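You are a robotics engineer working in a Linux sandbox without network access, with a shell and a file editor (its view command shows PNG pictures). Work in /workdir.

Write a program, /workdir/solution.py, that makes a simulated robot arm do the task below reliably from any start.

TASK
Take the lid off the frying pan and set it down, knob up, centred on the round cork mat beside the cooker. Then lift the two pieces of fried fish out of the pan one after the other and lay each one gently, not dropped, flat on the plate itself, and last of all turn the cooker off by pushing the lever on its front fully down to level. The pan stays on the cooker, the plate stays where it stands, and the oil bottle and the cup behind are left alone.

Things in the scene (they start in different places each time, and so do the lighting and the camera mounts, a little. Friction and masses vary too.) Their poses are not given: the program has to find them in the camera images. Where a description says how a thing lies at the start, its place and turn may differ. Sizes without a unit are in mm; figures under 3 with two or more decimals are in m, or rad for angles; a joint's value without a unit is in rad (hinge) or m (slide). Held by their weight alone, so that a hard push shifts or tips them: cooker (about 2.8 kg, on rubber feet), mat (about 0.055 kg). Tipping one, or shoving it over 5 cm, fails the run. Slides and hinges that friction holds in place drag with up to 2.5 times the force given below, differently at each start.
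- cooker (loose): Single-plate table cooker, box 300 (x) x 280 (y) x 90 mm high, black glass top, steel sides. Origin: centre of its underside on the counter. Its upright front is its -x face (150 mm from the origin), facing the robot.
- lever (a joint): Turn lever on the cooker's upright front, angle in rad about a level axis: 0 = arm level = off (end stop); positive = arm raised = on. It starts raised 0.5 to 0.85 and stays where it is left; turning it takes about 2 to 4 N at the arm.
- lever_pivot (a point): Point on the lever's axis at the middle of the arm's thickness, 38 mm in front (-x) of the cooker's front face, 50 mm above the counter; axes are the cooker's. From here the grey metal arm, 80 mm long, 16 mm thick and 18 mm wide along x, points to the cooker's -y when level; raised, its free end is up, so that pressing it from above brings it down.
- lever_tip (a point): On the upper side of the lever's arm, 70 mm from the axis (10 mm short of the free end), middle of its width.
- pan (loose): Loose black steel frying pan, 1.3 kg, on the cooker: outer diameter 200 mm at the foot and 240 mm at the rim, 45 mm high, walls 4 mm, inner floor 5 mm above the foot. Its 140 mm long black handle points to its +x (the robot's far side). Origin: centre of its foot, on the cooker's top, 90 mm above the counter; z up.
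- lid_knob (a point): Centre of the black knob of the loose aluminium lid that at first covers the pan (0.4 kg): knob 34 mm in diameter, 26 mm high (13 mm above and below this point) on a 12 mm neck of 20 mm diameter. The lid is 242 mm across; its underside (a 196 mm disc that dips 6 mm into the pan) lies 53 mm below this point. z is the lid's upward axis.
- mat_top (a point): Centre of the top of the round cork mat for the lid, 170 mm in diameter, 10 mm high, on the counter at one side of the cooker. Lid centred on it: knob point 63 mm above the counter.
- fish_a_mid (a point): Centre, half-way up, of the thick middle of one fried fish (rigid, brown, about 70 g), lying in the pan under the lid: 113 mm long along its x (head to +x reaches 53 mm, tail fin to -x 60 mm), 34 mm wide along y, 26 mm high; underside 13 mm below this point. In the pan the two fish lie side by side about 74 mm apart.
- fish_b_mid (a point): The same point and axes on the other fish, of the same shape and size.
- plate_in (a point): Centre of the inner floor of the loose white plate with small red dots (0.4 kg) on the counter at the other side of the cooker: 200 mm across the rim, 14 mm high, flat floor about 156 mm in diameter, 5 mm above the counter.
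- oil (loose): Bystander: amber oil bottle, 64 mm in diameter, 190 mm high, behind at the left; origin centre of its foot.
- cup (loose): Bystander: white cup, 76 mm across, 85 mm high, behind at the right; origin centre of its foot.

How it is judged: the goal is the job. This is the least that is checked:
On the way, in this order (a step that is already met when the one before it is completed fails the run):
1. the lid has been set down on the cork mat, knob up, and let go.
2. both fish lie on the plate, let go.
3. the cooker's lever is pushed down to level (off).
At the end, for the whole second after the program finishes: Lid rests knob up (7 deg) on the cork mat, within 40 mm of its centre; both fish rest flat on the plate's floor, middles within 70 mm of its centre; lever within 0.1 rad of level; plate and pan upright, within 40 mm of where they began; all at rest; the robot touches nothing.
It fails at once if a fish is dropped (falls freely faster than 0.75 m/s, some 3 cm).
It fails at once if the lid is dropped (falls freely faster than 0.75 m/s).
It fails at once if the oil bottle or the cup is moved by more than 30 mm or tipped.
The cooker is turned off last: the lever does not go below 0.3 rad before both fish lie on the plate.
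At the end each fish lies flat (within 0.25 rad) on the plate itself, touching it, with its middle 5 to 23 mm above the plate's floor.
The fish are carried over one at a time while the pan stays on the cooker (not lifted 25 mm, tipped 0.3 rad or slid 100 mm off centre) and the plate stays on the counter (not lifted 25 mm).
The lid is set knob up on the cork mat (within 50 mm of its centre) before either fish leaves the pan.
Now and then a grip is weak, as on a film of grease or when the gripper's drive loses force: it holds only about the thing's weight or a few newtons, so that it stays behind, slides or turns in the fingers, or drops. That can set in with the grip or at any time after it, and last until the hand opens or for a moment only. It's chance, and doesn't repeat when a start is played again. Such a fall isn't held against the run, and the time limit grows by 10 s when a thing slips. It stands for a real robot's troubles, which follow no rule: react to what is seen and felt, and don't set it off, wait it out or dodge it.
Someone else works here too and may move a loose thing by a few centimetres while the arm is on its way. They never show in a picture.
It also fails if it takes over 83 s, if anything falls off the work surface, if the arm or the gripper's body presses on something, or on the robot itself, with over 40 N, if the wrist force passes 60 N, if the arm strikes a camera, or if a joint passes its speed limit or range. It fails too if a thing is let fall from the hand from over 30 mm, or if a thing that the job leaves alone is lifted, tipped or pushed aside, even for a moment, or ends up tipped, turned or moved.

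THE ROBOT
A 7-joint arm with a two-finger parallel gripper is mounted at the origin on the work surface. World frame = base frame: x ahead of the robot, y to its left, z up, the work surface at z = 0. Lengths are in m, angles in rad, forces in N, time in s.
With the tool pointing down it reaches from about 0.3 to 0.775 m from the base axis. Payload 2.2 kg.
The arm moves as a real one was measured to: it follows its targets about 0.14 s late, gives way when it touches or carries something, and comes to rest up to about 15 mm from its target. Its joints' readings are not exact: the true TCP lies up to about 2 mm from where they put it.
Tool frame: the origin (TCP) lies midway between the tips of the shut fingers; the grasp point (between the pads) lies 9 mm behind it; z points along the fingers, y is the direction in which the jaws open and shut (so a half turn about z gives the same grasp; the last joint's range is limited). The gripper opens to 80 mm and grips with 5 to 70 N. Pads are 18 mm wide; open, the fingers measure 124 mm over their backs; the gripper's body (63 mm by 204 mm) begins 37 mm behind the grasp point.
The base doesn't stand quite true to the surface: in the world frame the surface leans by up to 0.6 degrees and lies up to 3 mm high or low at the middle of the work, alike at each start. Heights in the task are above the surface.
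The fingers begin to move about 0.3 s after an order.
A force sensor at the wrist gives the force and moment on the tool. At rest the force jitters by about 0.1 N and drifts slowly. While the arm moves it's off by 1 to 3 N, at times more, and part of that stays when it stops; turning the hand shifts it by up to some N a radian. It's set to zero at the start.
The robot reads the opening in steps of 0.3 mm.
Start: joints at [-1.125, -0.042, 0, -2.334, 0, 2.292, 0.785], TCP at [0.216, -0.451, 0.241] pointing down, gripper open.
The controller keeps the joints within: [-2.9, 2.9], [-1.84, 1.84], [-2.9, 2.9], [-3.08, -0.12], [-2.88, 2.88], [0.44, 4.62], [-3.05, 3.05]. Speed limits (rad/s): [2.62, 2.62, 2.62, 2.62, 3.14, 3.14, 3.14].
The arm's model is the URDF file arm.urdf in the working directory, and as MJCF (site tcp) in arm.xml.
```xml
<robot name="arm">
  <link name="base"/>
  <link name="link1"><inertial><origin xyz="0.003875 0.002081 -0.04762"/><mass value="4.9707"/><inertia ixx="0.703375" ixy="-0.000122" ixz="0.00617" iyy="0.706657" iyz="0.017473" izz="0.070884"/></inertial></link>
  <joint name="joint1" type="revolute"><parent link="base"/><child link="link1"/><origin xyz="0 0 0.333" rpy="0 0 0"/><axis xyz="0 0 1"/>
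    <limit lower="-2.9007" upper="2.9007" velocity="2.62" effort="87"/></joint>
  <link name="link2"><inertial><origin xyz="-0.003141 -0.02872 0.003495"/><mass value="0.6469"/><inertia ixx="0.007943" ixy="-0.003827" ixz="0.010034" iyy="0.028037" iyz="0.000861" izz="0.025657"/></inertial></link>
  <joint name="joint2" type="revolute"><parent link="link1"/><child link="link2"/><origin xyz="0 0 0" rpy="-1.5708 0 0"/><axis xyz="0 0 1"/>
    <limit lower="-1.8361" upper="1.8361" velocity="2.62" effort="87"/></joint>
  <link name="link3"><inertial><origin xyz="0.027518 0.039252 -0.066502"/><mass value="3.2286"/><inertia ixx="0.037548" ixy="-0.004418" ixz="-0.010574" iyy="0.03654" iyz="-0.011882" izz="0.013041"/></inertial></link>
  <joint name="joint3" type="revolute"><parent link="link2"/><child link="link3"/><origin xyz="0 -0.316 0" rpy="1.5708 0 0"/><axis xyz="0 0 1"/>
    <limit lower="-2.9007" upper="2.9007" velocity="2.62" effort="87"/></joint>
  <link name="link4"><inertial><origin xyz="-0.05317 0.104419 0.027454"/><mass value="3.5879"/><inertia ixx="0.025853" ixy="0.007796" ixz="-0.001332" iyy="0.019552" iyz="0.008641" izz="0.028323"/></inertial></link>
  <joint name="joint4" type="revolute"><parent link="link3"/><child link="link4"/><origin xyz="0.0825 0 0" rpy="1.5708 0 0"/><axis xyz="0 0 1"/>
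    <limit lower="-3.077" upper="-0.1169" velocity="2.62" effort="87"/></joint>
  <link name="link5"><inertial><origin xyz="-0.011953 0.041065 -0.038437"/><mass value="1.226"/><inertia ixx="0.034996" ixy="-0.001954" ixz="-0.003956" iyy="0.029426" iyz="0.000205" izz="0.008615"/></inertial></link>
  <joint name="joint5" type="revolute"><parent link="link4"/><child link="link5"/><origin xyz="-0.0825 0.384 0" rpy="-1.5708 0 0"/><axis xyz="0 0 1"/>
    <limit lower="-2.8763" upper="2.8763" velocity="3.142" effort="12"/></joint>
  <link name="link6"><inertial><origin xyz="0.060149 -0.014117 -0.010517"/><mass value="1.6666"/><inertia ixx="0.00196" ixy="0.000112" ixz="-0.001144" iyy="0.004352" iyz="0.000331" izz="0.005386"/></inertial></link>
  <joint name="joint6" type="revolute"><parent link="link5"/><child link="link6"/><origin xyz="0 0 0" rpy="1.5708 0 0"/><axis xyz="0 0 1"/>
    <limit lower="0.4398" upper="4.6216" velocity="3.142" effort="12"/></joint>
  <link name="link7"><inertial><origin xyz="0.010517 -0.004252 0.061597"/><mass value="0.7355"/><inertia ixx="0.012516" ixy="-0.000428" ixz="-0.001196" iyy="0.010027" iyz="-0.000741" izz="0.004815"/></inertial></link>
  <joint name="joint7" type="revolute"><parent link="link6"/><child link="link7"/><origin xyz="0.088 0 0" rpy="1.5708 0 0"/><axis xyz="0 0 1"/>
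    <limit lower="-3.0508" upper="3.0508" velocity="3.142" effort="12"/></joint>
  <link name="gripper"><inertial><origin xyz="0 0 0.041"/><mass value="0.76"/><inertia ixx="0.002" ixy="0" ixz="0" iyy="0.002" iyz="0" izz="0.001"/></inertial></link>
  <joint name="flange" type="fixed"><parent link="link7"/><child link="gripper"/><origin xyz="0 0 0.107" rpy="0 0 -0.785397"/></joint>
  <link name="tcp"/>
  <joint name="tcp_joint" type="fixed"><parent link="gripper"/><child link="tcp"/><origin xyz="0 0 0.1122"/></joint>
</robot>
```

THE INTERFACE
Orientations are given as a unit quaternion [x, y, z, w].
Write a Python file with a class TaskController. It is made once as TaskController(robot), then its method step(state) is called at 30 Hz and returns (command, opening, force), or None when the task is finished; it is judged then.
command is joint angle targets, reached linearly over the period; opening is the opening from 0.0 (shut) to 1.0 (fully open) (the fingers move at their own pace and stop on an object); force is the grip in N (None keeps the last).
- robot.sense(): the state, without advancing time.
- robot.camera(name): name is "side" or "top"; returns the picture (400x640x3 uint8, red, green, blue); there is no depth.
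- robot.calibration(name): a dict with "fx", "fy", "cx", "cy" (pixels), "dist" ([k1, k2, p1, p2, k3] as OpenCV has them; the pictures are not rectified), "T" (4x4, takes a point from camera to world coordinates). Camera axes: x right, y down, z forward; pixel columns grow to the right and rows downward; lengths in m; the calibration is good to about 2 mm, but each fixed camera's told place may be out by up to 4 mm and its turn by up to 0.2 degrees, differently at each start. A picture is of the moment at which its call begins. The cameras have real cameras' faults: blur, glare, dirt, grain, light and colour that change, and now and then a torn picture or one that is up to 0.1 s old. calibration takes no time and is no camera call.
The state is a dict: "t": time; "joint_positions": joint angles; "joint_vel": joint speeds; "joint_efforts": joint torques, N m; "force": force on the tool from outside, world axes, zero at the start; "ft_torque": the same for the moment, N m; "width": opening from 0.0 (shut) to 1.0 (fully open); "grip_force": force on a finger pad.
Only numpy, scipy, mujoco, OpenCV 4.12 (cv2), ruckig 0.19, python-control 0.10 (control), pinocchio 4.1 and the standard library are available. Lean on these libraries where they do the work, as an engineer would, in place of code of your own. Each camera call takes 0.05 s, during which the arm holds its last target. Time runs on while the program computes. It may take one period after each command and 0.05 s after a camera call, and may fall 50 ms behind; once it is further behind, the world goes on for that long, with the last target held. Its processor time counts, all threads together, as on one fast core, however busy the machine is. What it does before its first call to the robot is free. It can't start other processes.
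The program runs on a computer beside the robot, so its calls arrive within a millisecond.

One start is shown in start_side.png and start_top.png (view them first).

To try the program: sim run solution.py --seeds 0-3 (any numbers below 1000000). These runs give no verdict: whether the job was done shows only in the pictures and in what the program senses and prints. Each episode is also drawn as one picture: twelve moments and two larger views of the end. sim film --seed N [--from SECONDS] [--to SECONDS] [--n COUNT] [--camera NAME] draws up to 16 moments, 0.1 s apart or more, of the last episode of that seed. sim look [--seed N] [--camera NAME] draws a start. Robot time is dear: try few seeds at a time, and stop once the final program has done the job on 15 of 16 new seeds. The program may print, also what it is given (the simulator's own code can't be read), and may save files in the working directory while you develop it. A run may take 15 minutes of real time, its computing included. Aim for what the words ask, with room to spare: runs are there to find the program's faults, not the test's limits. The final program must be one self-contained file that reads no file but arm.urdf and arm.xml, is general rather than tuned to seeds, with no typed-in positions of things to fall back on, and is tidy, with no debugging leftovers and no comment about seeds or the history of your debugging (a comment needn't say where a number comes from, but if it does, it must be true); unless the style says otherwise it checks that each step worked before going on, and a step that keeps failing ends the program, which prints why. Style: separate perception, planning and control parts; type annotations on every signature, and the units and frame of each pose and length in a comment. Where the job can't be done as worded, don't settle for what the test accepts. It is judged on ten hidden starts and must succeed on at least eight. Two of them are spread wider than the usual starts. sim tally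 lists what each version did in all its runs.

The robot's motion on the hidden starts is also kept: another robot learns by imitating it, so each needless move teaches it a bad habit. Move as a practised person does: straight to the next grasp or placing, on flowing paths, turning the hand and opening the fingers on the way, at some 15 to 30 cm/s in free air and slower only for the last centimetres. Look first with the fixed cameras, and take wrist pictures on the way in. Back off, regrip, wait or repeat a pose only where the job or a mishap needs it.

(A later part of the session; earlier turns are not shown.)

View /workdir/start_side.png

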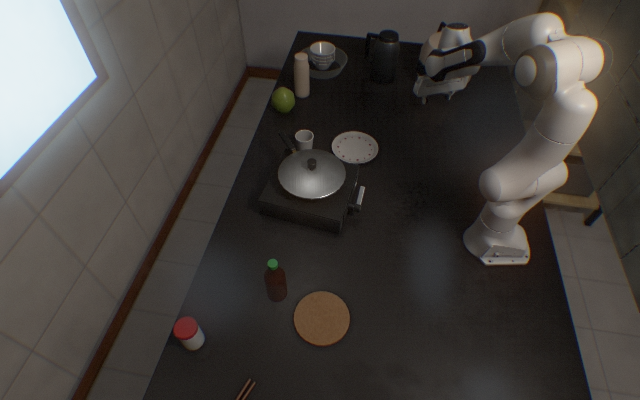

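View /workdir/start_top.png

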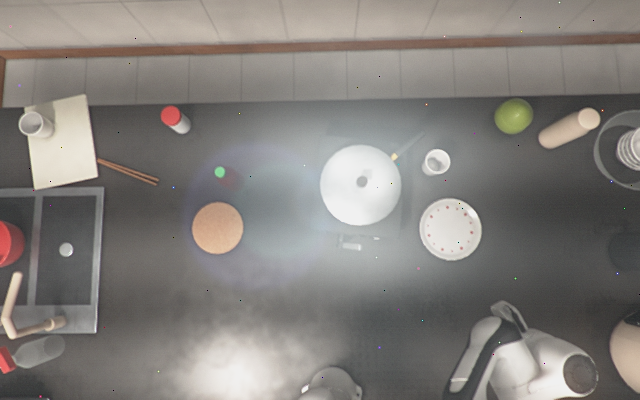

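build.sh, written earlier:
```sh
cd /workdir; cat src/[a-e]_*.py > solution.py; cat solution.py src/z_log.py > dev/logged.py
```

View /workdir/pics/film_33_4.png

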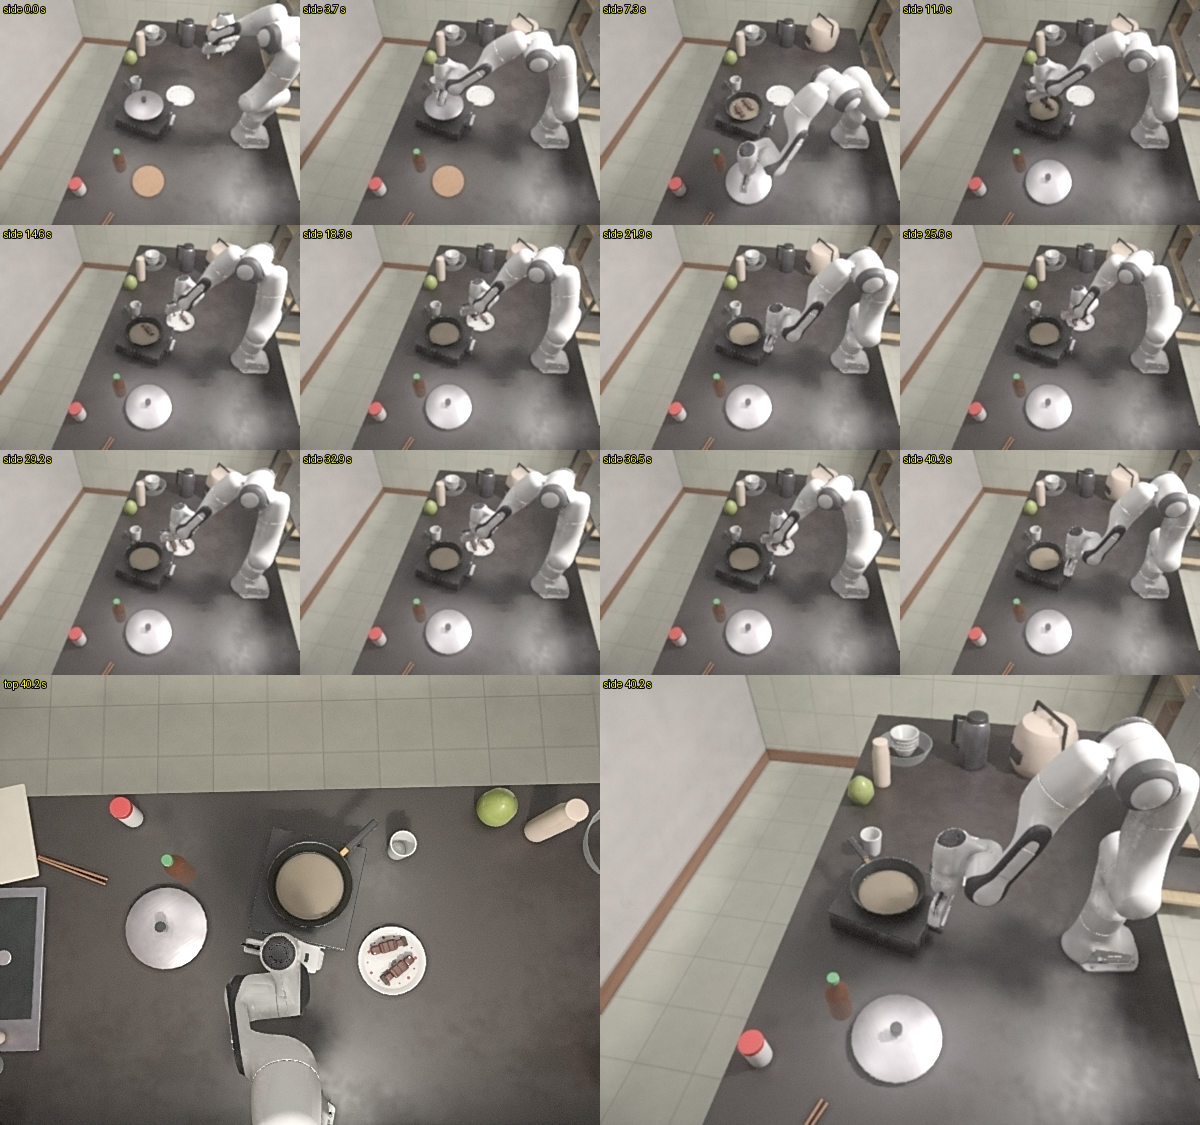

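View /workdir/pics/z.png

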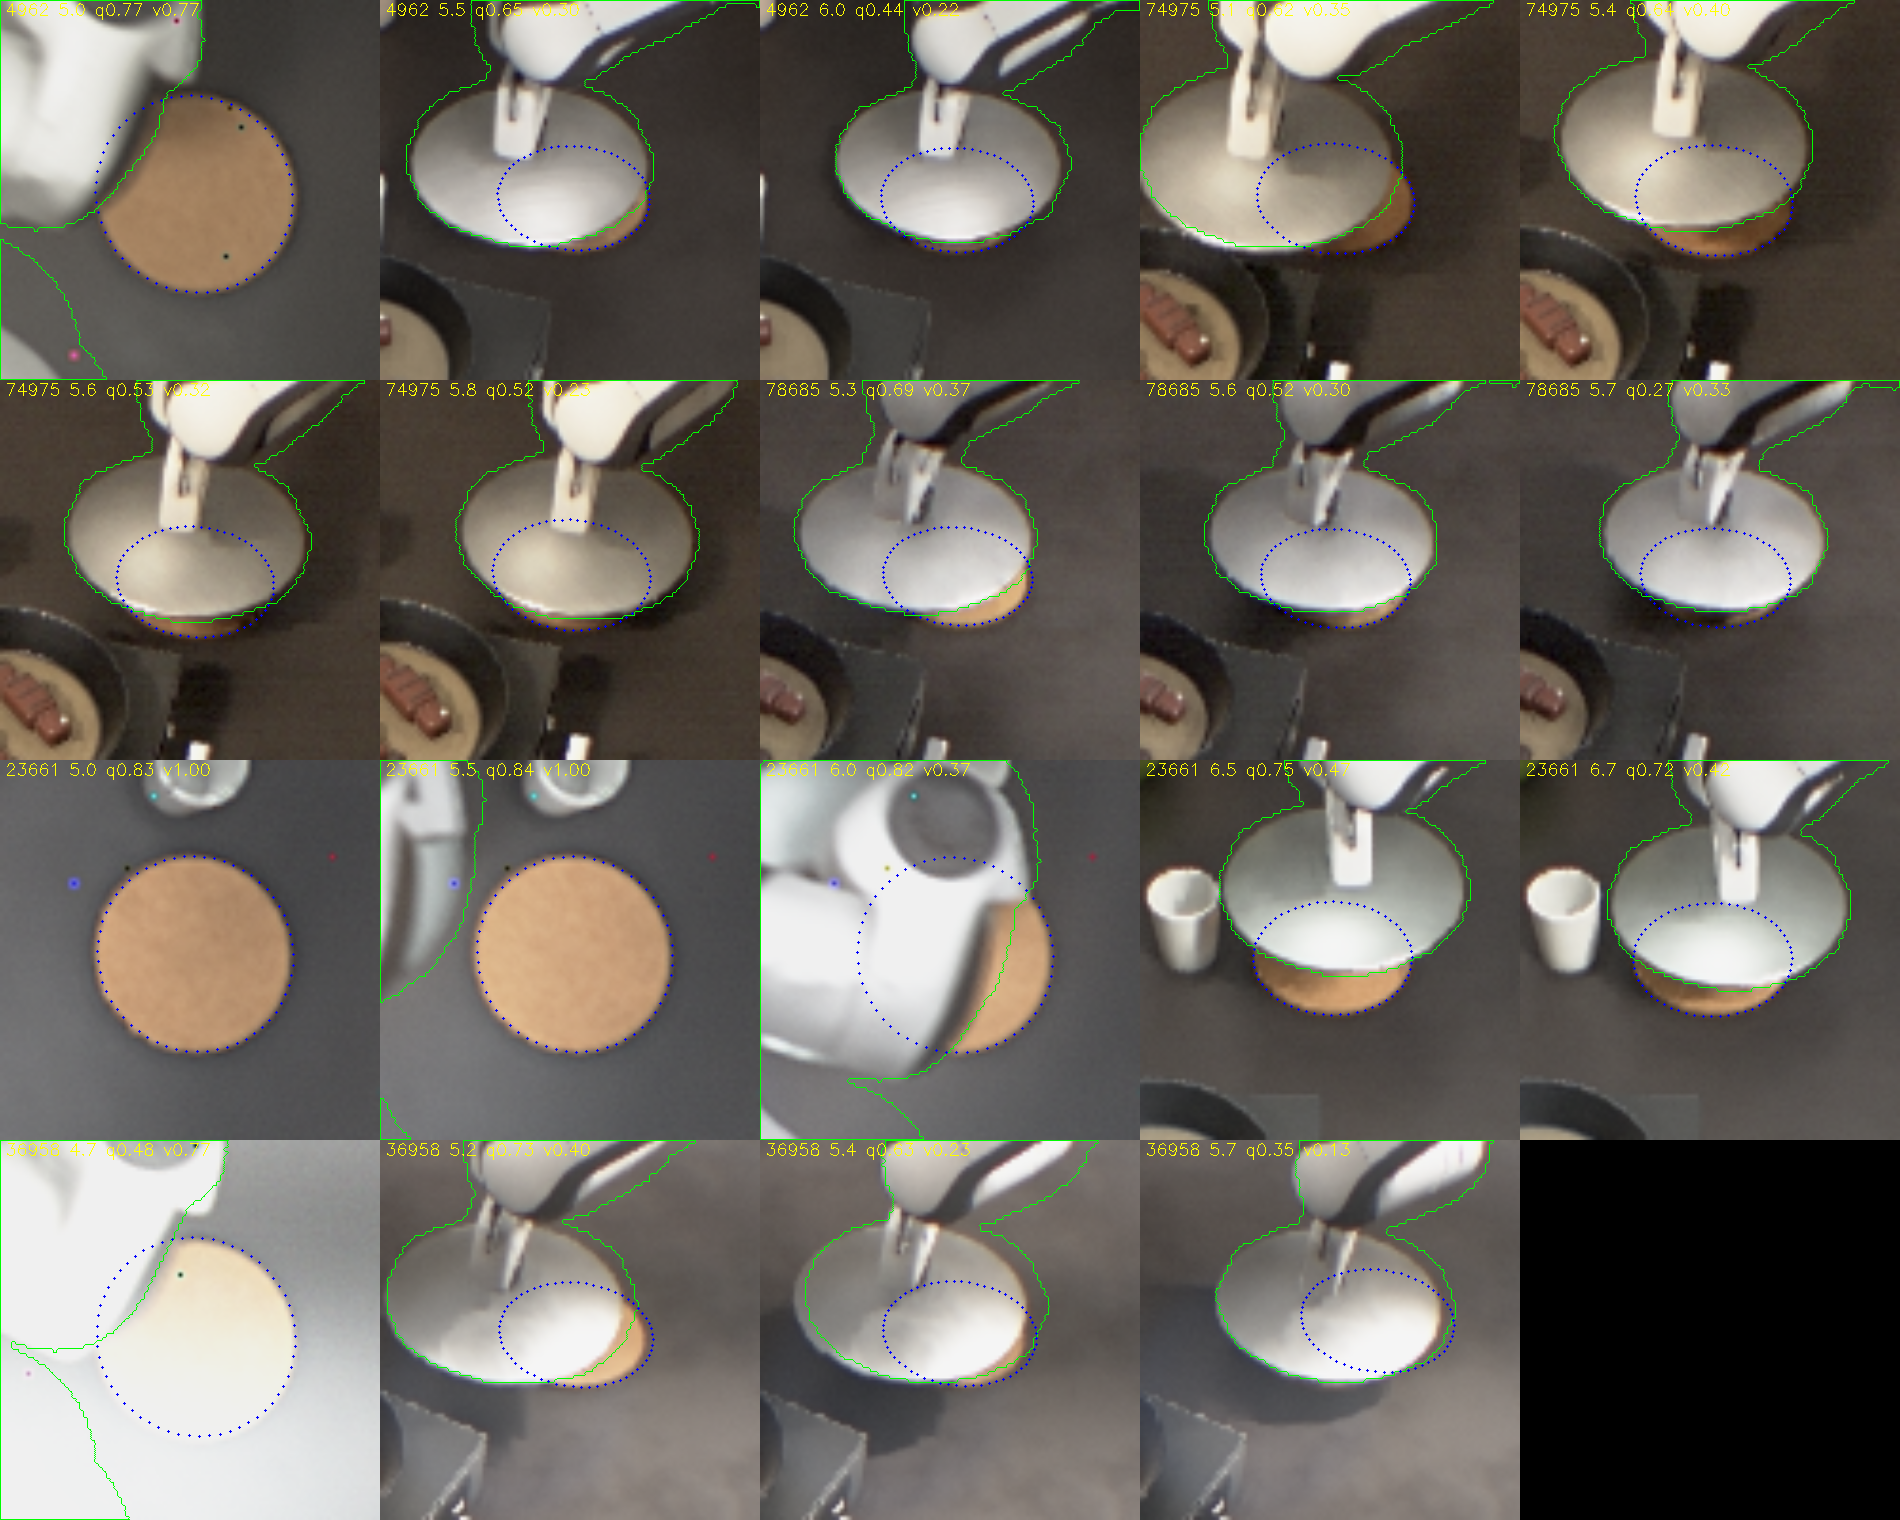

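```bash
cd /workdir; PYTHONPATH=dev python - <<'E'
from ed import Ed
e=Ed('b_perception.py')
e.between('def disc_outline','def fish_outline','''def disc_outline(channel: str, radius: float, wall: float = 0.0) -> Outline:
    """A level circle about the origin. The side camera, to the left, also sees an upright wall (m high) below it."""
    outward = heading(np.linspace(0, 2 * np.pi, 60, endpoint=False))
    edge = np.hstack([radius * outward, 0.004 * outward])
    with_wall = edge - np.outer(outward[:, 1] > 0, [0, 0, wall, 0, 0, 0])
    return Outline(channel, {"top": edge, "side": with_wall}, 0.005, (0.002, 0.002, 0, 0, 0, 0))


''')
e.rep('disc_outline("cork", MAT_RADIUS)','disc_outline("cork", MAT_RADIUS, MAT_TOP)')
e.rep('anywhere(MAT, MAT_TOP - 0.002','anywhere(MAT, MAT_TOP')
e.rep('''        moved = level_distance(sighting.pose, self.pose) > 0.004 and total''','''        noticeable = 0.005 if sighting.in_view > 0.7 else 0.011
        moved = level_distance(sighting.pose, self.pose) > noticeable and total''')
e.save()
Ed('d_control.py').rep('back)), 0.003))','back)), 0.005))').save()
Ed('c_planning.py').rep('(0.016, 0.016), MAT','(0.024, 0.024), MAT').rep('scene.mat.pose) < 0.028','scene.mat.pose) < 0.034').save()
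Ed('z_log.py').rep("pics=s.rb.pics,cal=cal,ev=_EV),open('data/run%d.pkl'%n,'wb'))","n=len(s.rb.pics),cal=cal,ev=_EV,org=[c.origin for c in s.cameras]),open('data/run%d.pkl'%n,'wb'))\n            for i in range(0,len(s.rb.pics),30): _pk.dump(s.rb.pics[i:i+30],open('data/pics%d_%d.pkl'%(n,i),'wb'))").save()
E
cat > dev/ld.py <<'E'
import pickle
def load(n):
    R=pickle.load(open(f'/workdir/data/run{n}.pkl','rb'))
    if 'pics' not in R: R['pics']=sum((pickle.load(open(f'/workdir/data/pics{n}_{i}.pkl','rb')) for i in range(0,R['n'],30)),[])
    return R
E
sed -i "s/pickle.load(open(f'data\/run{sys.argv\[1\]}.pkl','rb'))/load(sys.argv[1])/; s/pickle.load(open(f'data\/run{n}.pkl','rb'))/load(n)/; s/^import pickle,sys/import pickle,sys;from ld import load/" dev/pl.py dev/crop.py dev/mask.py
sed -i "s/c=Camera(cam,R\['cal'\]\[cam\]);/c=Camera(cam,R['cal'][cam]);c.origin=R['org'][CAMERAS.index(cam)] if 'org' in R else c.origin;/" dev/crop.py
sh build.sh; sed 's/^TRIES = 4/TRIES = 1/' dev/logged.py > dev/once.py; sim run dev/once.py --seeds 4; python dev/crop.py 85906:12:30:fish; df -h . | tail -1
```

View /workdir/pics/z.png

```text
seed 4: ran (22.46 s, 0.11 s of it while the program computed)
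  peaks (forces smoothed over 0.04 s; joint_speed as a share of its limit): {'wrist_N': 9.28, 'joint_speed': 0.29}
  printed:
      14.8 fish moved [ 3.7 11.5] side q 0.74 v 1.00
    Stopped at 21.1 s after 1 tries: the fish are not both seen on the plate
    id 85906 t 21.1 lid-mat [-1.6 -0.9] True fish [([-23.0, -7.0], True), ([31.0, 35.0], True)]
seed 4 drawn, picture: /workdir/pics/film_34_4.png
1 run
/dev/vda        252G  3.0G   79G   4% /
```

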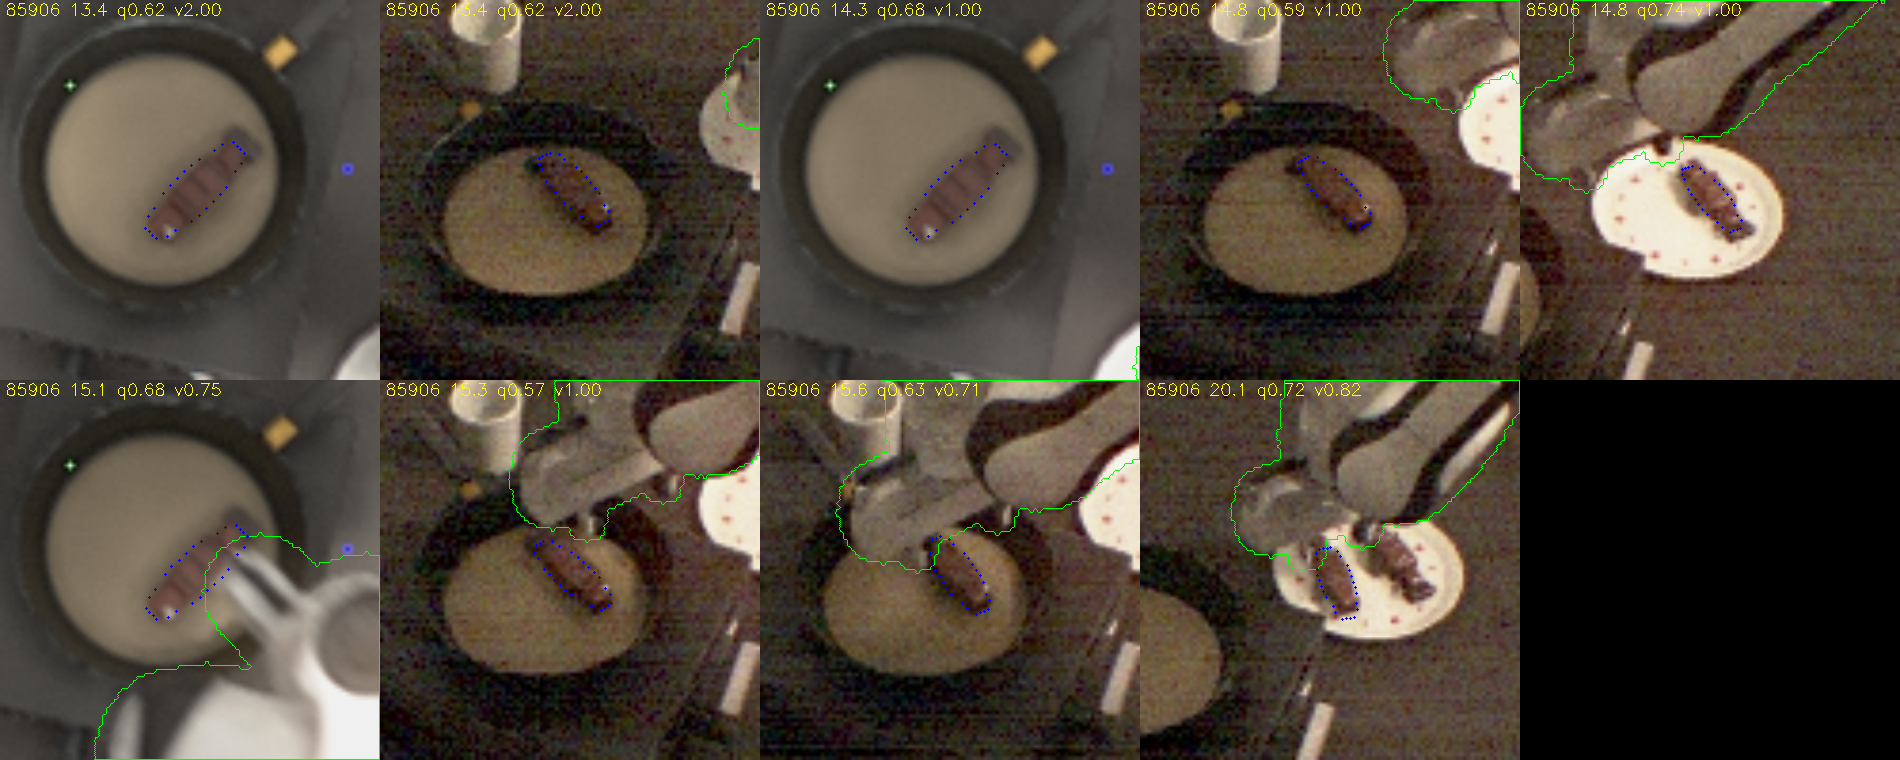

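```bash
cd /workdir; PYTHONPATH=dev python - <<'E'
from ed import Ed
e=Ed('b_perception.py')
e.between('@dataclass(frozen=True)\nclass Outline','def lever_outline','''@dataclass(frozen=True, eq=False)
class Outline:
    """Upper edge of a thing that is brighter inside than outside in one channel."""

    channel: str
    edges: dict[str, Array]  # for each camera, rows of point and outward step (m, the thing's own frame)
    grid_step: float  # m, for the search
    free: tuple[float, ...]  # first step (m, rad) of the fit for each pose entry, 0 where the entry is known
    least_match: float = 0.42  # Sighting.quality that counts as found
    wall: float = 0.0  # m: where the thing faces a camera, its outline lies this much lower

    def seen_by(self, camera: Camera, poses: Array) -> tuple[Array, Array]:
        """Points and outward steps (m, world) of the outline, for each row of poses."""
        edge, to_world = self.edges[camera.name], rotation_of(poses).transpose(0, 2, 1)
        points, outward = poses[:, None, :3] + edge[:, :3] @ to_world, edge[:, 3:] @ to_world
        if self.wall:
            points[..., 2] -= self.wall * (np.einsum("pki,pki->pk", outward, camera.origin - points) > 0)
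        return points, outward


def circle(radius: float) -> Array:
    """Points (m) round a level circle about the origin."""
    return radius * heading(np.linspace(0, 2 * np.pi, 60, endpoint=False))


def disc_outline(channel: str, radius: float, wall: float = 0.0) -> Outline:
    """A level circle about the origin; radius and wall in m."""
    edge = np.hstack([circle(radius), circle(0.004)])
    return Outline(channel, dict.fromkeys(CAMERAS, edge), 0.005, (0.002, 0.002, 0, 0, 0, 0), wall=wall)


def fish_outline(top=0.01, wall=0.018, end=0.05, et=0.008, step=0.005) -> Outline:
    """The red-brown body without its dark tail fin, taken as alike at both ends; origin at its middle."""
    flank = [(0.042, 0.011), (0.034, 0.012), (0.02, 0.016), (0.012, 0.017), (0.004, 0.017)]
    rows = [(a * x, b * y, top, 0, b * step, 0) for x, y in flank for a in (-1, 1) for b in (-1, 1)]
    rows += [(a * end, y, et, a * step, 0, 0) for y in np.linspace(-0.006, 0.006, 5) for a in (-1, 1)]
    return Outline("red", dict.fromkeys(CAMERAS, np.array(rows)), 0.004, (0.002, 0.002, 0, 0.06, 0, 0), 0.55, wall)


''')
e.rep('''    to_world = rotation_of(poses).transpose(0, 2, 1)
    for view in views:
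        edge = view.camera.name
        points, outward = poses[:, None, :3] + outline.edges[edge][:, :3] @ to_world, outline.edges[edge][:, 3:] @ to_world
''','''    for view in views:
        points, outward = outline.seen_by(view.camera, poses)
''')
e.between('    edge, to_world = outline.edges[camera.name], rotation_of(pose).T','    inward /=','''    (edge,), (outward,) = outline.seen_by(camera, pose[None])
    points = camera.onto_level(edge, pose[2])
    inward = (camera.onto_level(edge - outward, pose[2]) - points)[:, :2]
''')
e.between('        noticeable =','        self.confirmed = True','''        outlines, _ = self.outline.seen_by(views[0].camera, np.array([self.pose, sighting.pose]))
        moved = (level_distance(*outlines).max() > (0.006 if sighting.in_view > 0.7 else 0.011)
                 and total[0] < 0.8 * sighting.quality * in_view[0])
        if moved:
            self.pose = sighting.pose
''')
e.save()
Ed('d_control.py').rep('LID.points("top", make_pose(tcp + (PAD_RISE - KNOB_RISE) * back))','tcp + (PAD_RISE - KNOB_RISE) * back + circle(LID_RADIUS)').save()
Ed('e_task.py').rep('''        return np.transpose([camera.shares_in_view([thing.outline.points(camera.name, thing.pose) for thing in things], blockers)
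                             for camera in self.cameras])''','''        return np.transpose([shares_in_view(camera, things, blockers) for camera in self.cameras])''').save()
e=Ed('b_perception.py')
e.between('\n    def shares_in_view','def level_grid','\n\n')
e.rep('@dataclass\nclass Scene','''def shares_in_view(camera: Camera, things: Sequence[Thing], blockers: Sequence[Blocker]) -> list[float]:
    """For each thing, the share of its outline that no blocker hides from a camera."""
    mask = camera.clear_mask(blockers)
    outlines = [thing.outline.seen_by(camera, thing.pose[None])[0] for thing in things]
    return [cv2.remap(mask, camera.project(points), None, cv2.INTER_NEAREST).mean() for points in outlines]


@dataclass
class Scene''').save()
E
sed -i "s/globals()\[name.upper()\].points(cam,pose)\[None\]/globals()[name.upper()].seen_by(c,pose[None])[0]/" dev/crop.py
sh build.sh; cat > dev/t_fish.py <<'E'
from ld import load
exec(open('solution.py').read())
cv2.setNumThreads(1);np.set_printoptions(precision=2,suppress=True,linewidth=200)
K=Kinematics();cases=[]
for n in (4962,23661,74975,85906,78685,12702,47648,36958):
    R=load(n);C={c:Camera(c,R['cal'][c]) for c in CAMERAS}
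    survey([View(C[c],np.median([p[2] for p in R['pics'][:6] if p[1]==c],0).astype('u1'),[]) for c in CAMERAS])
    def V(p): return View(C[p[1]],p[2],K.blockers(p[3],p[4]*.08,{None:None,'lid':LID,'fish':FISH}[p[5]]))
    log=R['log'];rel=[l[0] for l,m in zip(log[1:],log) if m[0]['grip_force']>10 and l[0]['grip_force']<1 and .3<l[0]['width']]
    grs=[l[0] for l,m in zip(log[1:],log) if m[0]['grip_force']<10 and l[0]['grip_force']>10 and .3<l[0]['width']]
    for k in (1,2):
        for kind,st,z,a,b in (('plate',rel[k],.018,rel[k]['t']+.3,99),('pan',grs[k],.108,rel[0]['t']-.5,grs[k]['t']-.3)):
            P=K.pose(st['joint_positions']);P=make_pose([P[0],P[1],z],P[3])
            for p in [p for p in R['pics'] if a<p[0]<b][::2]:
                v=V(p)
                if match([v],FISH,P[None])[1][0]>.85: v.sample('red',P[None,None,:3]);v.picture=None;cases.append((n,kind,v,P))
print(len(cases))
for c0 in (5,10):
  CHANNELS['red']=(CHANNELS['red'][0],1.1,c0)
  for kw in (dict(top=.006,wall=0,et=.004),dict(),dict(top=.012,wall=.022,et=.01),dict(top=.011,wall=.012,et=.009),dict(top=.011,wall=.016,end=.048,step=.006)):
    O=fish_outline(**kw);res={}
    for n,kind,v,P in cases:
        s=search([v],O,P,(.03,.03),[P[3:]]);d=(s.pose-P)[:3]@rotation_of(P)*1e3;t,iv=match([v],O,P[None])
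        res.setdefault((kind,v.camera.name),[]).append([abs(d[0]),abs(d[1]),s.quality,t[0]/iv[0]/s.quality])
    print(c0,kw)
    for k,r in sorted(res.items()):
        r=np.array(r);print('   ',k,len(r),'along rms %.1f max %.1f across rms %.1f max %.1f'%(np.sqrt((r[:,0]**2).mean()),r[:,0].max(),np.sqrt((r[:,1]**2).mean()),r[:,1].max()),'q',np.percentile(r[:,2],[0,50]),'ratio',np.percentile(r[:,3],[0,10]))
E
python dev/t_fish.py
```

```text
190
5 {'top': 0.006, 'wall': 0, 'et': 0.004}
    ('pan', 'side') 74 along rms 2.5 max 5.6 across rms 2.7 max 5.6 q [0.49 0.66] ratio [0.86 0.93]
    ('pan', 'top') 61 along rms 1.5 max 4.1 across rms 2.8 max 5.5 q [0.55 0.72] ratio [0.8  0.89]
    ('plate', 'side') 24 along rms 3.3 max 6.5 across rms 2.6 max 8.2 q [0.65 0.83] ratio [0.81 0.87]
    ('plate', 'top') 31 along rms 3.4 max 8.4 across rms 2.2 max 4.4 q [0.56 0.79] ratio [0.7 0.9]
5 {}
    ('pan', 'side') 74 along rms 3.4 max 13.5 across rms 1.8 max 4.6 q [0.41 0.65] ratio [0.7  0.93]
    ('pan', 'top') 61 along rms 1.7 max 3.8 across rms 2.6 max 5.3 q [0.55 0.71] ratio [0.79 0.86]
    ('plate', 'side') 24 along rms 6.4 max 11.6 across rms 3.5 max 11.5 q [0.68 0.83] ratio [0.71 0.83]
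    ('plate', 'top') 31 along rms 3.3 max 7.6 across rms 2.2 max 4.9 q [0.55 0.79] ratio [0.68 0.86]
5 {'top': 0.012, 'wall': 0.022, 'et': 0.01}
    ('pan', 'side') 74 along rms 4.0 max 14.1 across rms 2.3 max 6.1 q [0.37 0.62] ratio [0.64 0.9 ]
    ('pan', 'top') 61 along rms 1.7 max 3.8 across rms 2.6 max 5.3 q [0.55 0.71] ratio [0.8  0.86]
    ('plate', 'side') 24 along rms 6.9 max 11.6 across rms 3.5 max 11.3 q [0.68 0.83] ratio [0.7  0.81]
    ('plate', 'top') 31 along rms 3.7 max 8.0 across rms 2.1 max 4.7 q [0.55 0.78] ratio [0.65 0.84]
5 {'top': 0.011, 'wall': 0.012, 'et': 0.009}
    ('pan', 'side') 74 along rms 1.9 max 5.8 across rms 2.4 max 5.2 q [0.45 0.67] ratio [0.84 0.94]
    ('pan', 'top') 61 along rms 1.5 max 4.1 across rms 2.7 max 5.3 q [0.55 0.71] ratio [0.82 0.87]
    ('plate', 'side') 24 along rms 5.2 max 12.4 across rms 3.2 max 9.8 q [0.68 0.83] ratio [0.74 0.83]
    ('plate', 'top') 31 along rms 3.5 max 8.4 across rms 2.2 max 4.5 q [0.56 0.79] ratio [0.65 0.9 ]
5 {'top': 0.011, 'wall': 0.016, 'end': 0.048, 'step': 0.006}
    ('pan', 'side') 74 along rms 1.9 max 5.5 across rms 1.6 max 3.8 q [0.46 0.69] ratio [0.84 0.95]
    ('pan', 'top') 61 along rms 1.6 max 4.5 across rms 2.7 max 5.4 q [0.56 0.74] ratio [0.83 0.93]
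    ('plate', 'side') 24 along rms 5.0 max 12.5 across rms 3.8 max 12.3 q [0.67 0.85] ratio [0.77 0.87]
    ('plate', 'top') 31 along rms 3.5 max 7.4 across rms 2.1 max 4.0 q [0.56 0.81] ratio [0.74 0.87]
10 {'top': 0.006, 'wall': 0, 'et': 0.004}
    ('pan', 'side') 74 along rms 2.4 max 5.6 across rms 2.8 max 5.4 q [0.32 0.5 ] ratio [0.83 0.92]
    ('pan', 'top') 61 along rms 1.5 max 4.1 across rms 2.7 max 5.3 q [0.41 0.56] ratio [0.79 0.86]
    ('plate', 'side') 24 along rms 3.1 max 6.1 across rms 2.6 max 8.0 q [0.5  0.71] ratio [0.82 0.89]
    ('plate', 'top') 31 along rms 3.5 max 8.9 across rms 2.2 max 4.5 q [0.4  0.66] ratio [0.7  0.87]
10 {}
    ('pan', 'side') 74 along rms 3.6 max 13.5 across rms 1.8 max 4.7 q [0.26 0.48] ratio [0.71 0.91]
    ('pan', 'top') 61 along rms 1.7 max 3.8 across rms 2.6 max 5.0 q [0.41 0.55] ratio [0.77 0.84]
    ('plate', 'side') 24 along rms 6.3 max 11.6 across rms 3.3 max 11.0 q [0.53 0.71] ratio [0.73 0.81]
    ('plate', 'top') 31 along rms 3.3 max 8.1 across rms 2.1 max 4.9 q [0.39 0.66] ratio [0.67 0.84]
10 {'top': 0.012, 'wall': 0.022, 'et': 0.01}
    ('pan', 'side') 74 along rms 4.1 max 13.7 across rms 2.4 max 5.6 q [0.24 0.46] ratio [0.64 0.88]
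    ('pan', 'top') 61 along rms 1.6 max 4.0 across rms 2.5 max 5.0 q [0.4  0.55] ratio [0.77 0.83]
    ('plate', 'side') 24 along rms 6.4 max 11.1 across rms 3.4 max 11.3 q [0.53 0.72] ratio [0.71 0.79]
    ('plate', 'top') 31 along rms 3.5 max 8.3 across rms 2.1 max 4.7 q [0.39 0.65] ratio [0.65 0.82]
10 {'top': 0.011, 'wall': 0.012, 'et': 0.009}
    ('pan', 'side') 74 along rms 1.9 max 5.4 across rms 2.4 max 5.0 q [0.29 0.51] ratio [0.82 0.93]
    ('pan', 'top') 61 along rms 1.5 max 4.1 across rms 2.6 max 5.1 q [0.41 0.56] ratio [0.79 0.85]
    ('plate', 'side') 24 along rms 5.3 max 12.4 across rms 3.2 max 10.0 q [0.53 0.71] ratio [0.76 0.81]
    ('plate', 'top') 31 along rms 3.5 max 8.9 across rms 2.3 max 4.5 q [0.39 0.66] ratio [0.64 0.88]
10 {'top': 0.011, 'wall': 0.016, 'end': 0.048, 'step': 0.006}
    ('pan', 'side') 74 along rms 1.8 max 5.5 across rms 1.6 max 3.9 q [0.31 0.53] ratio [0.87 0.94]
    ('pan', 'top') 61 along rms 1.6 max 4.0 across rms 2.6 max 5.1 q [0.42 0.59] ratio [0.83 0.89]
    ('plate', 'side') 24 along rms 4.9 max 12.6 across rms 3.7 max 11.8 q [0.52 0.74] ratio [0.81 0.84]
    ('plate', 'top') 31 along rms 3.6 max 8.7 across rms 2.0 max 3.9 q [0.4  0.68] ratio [0.75 0.87]
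```

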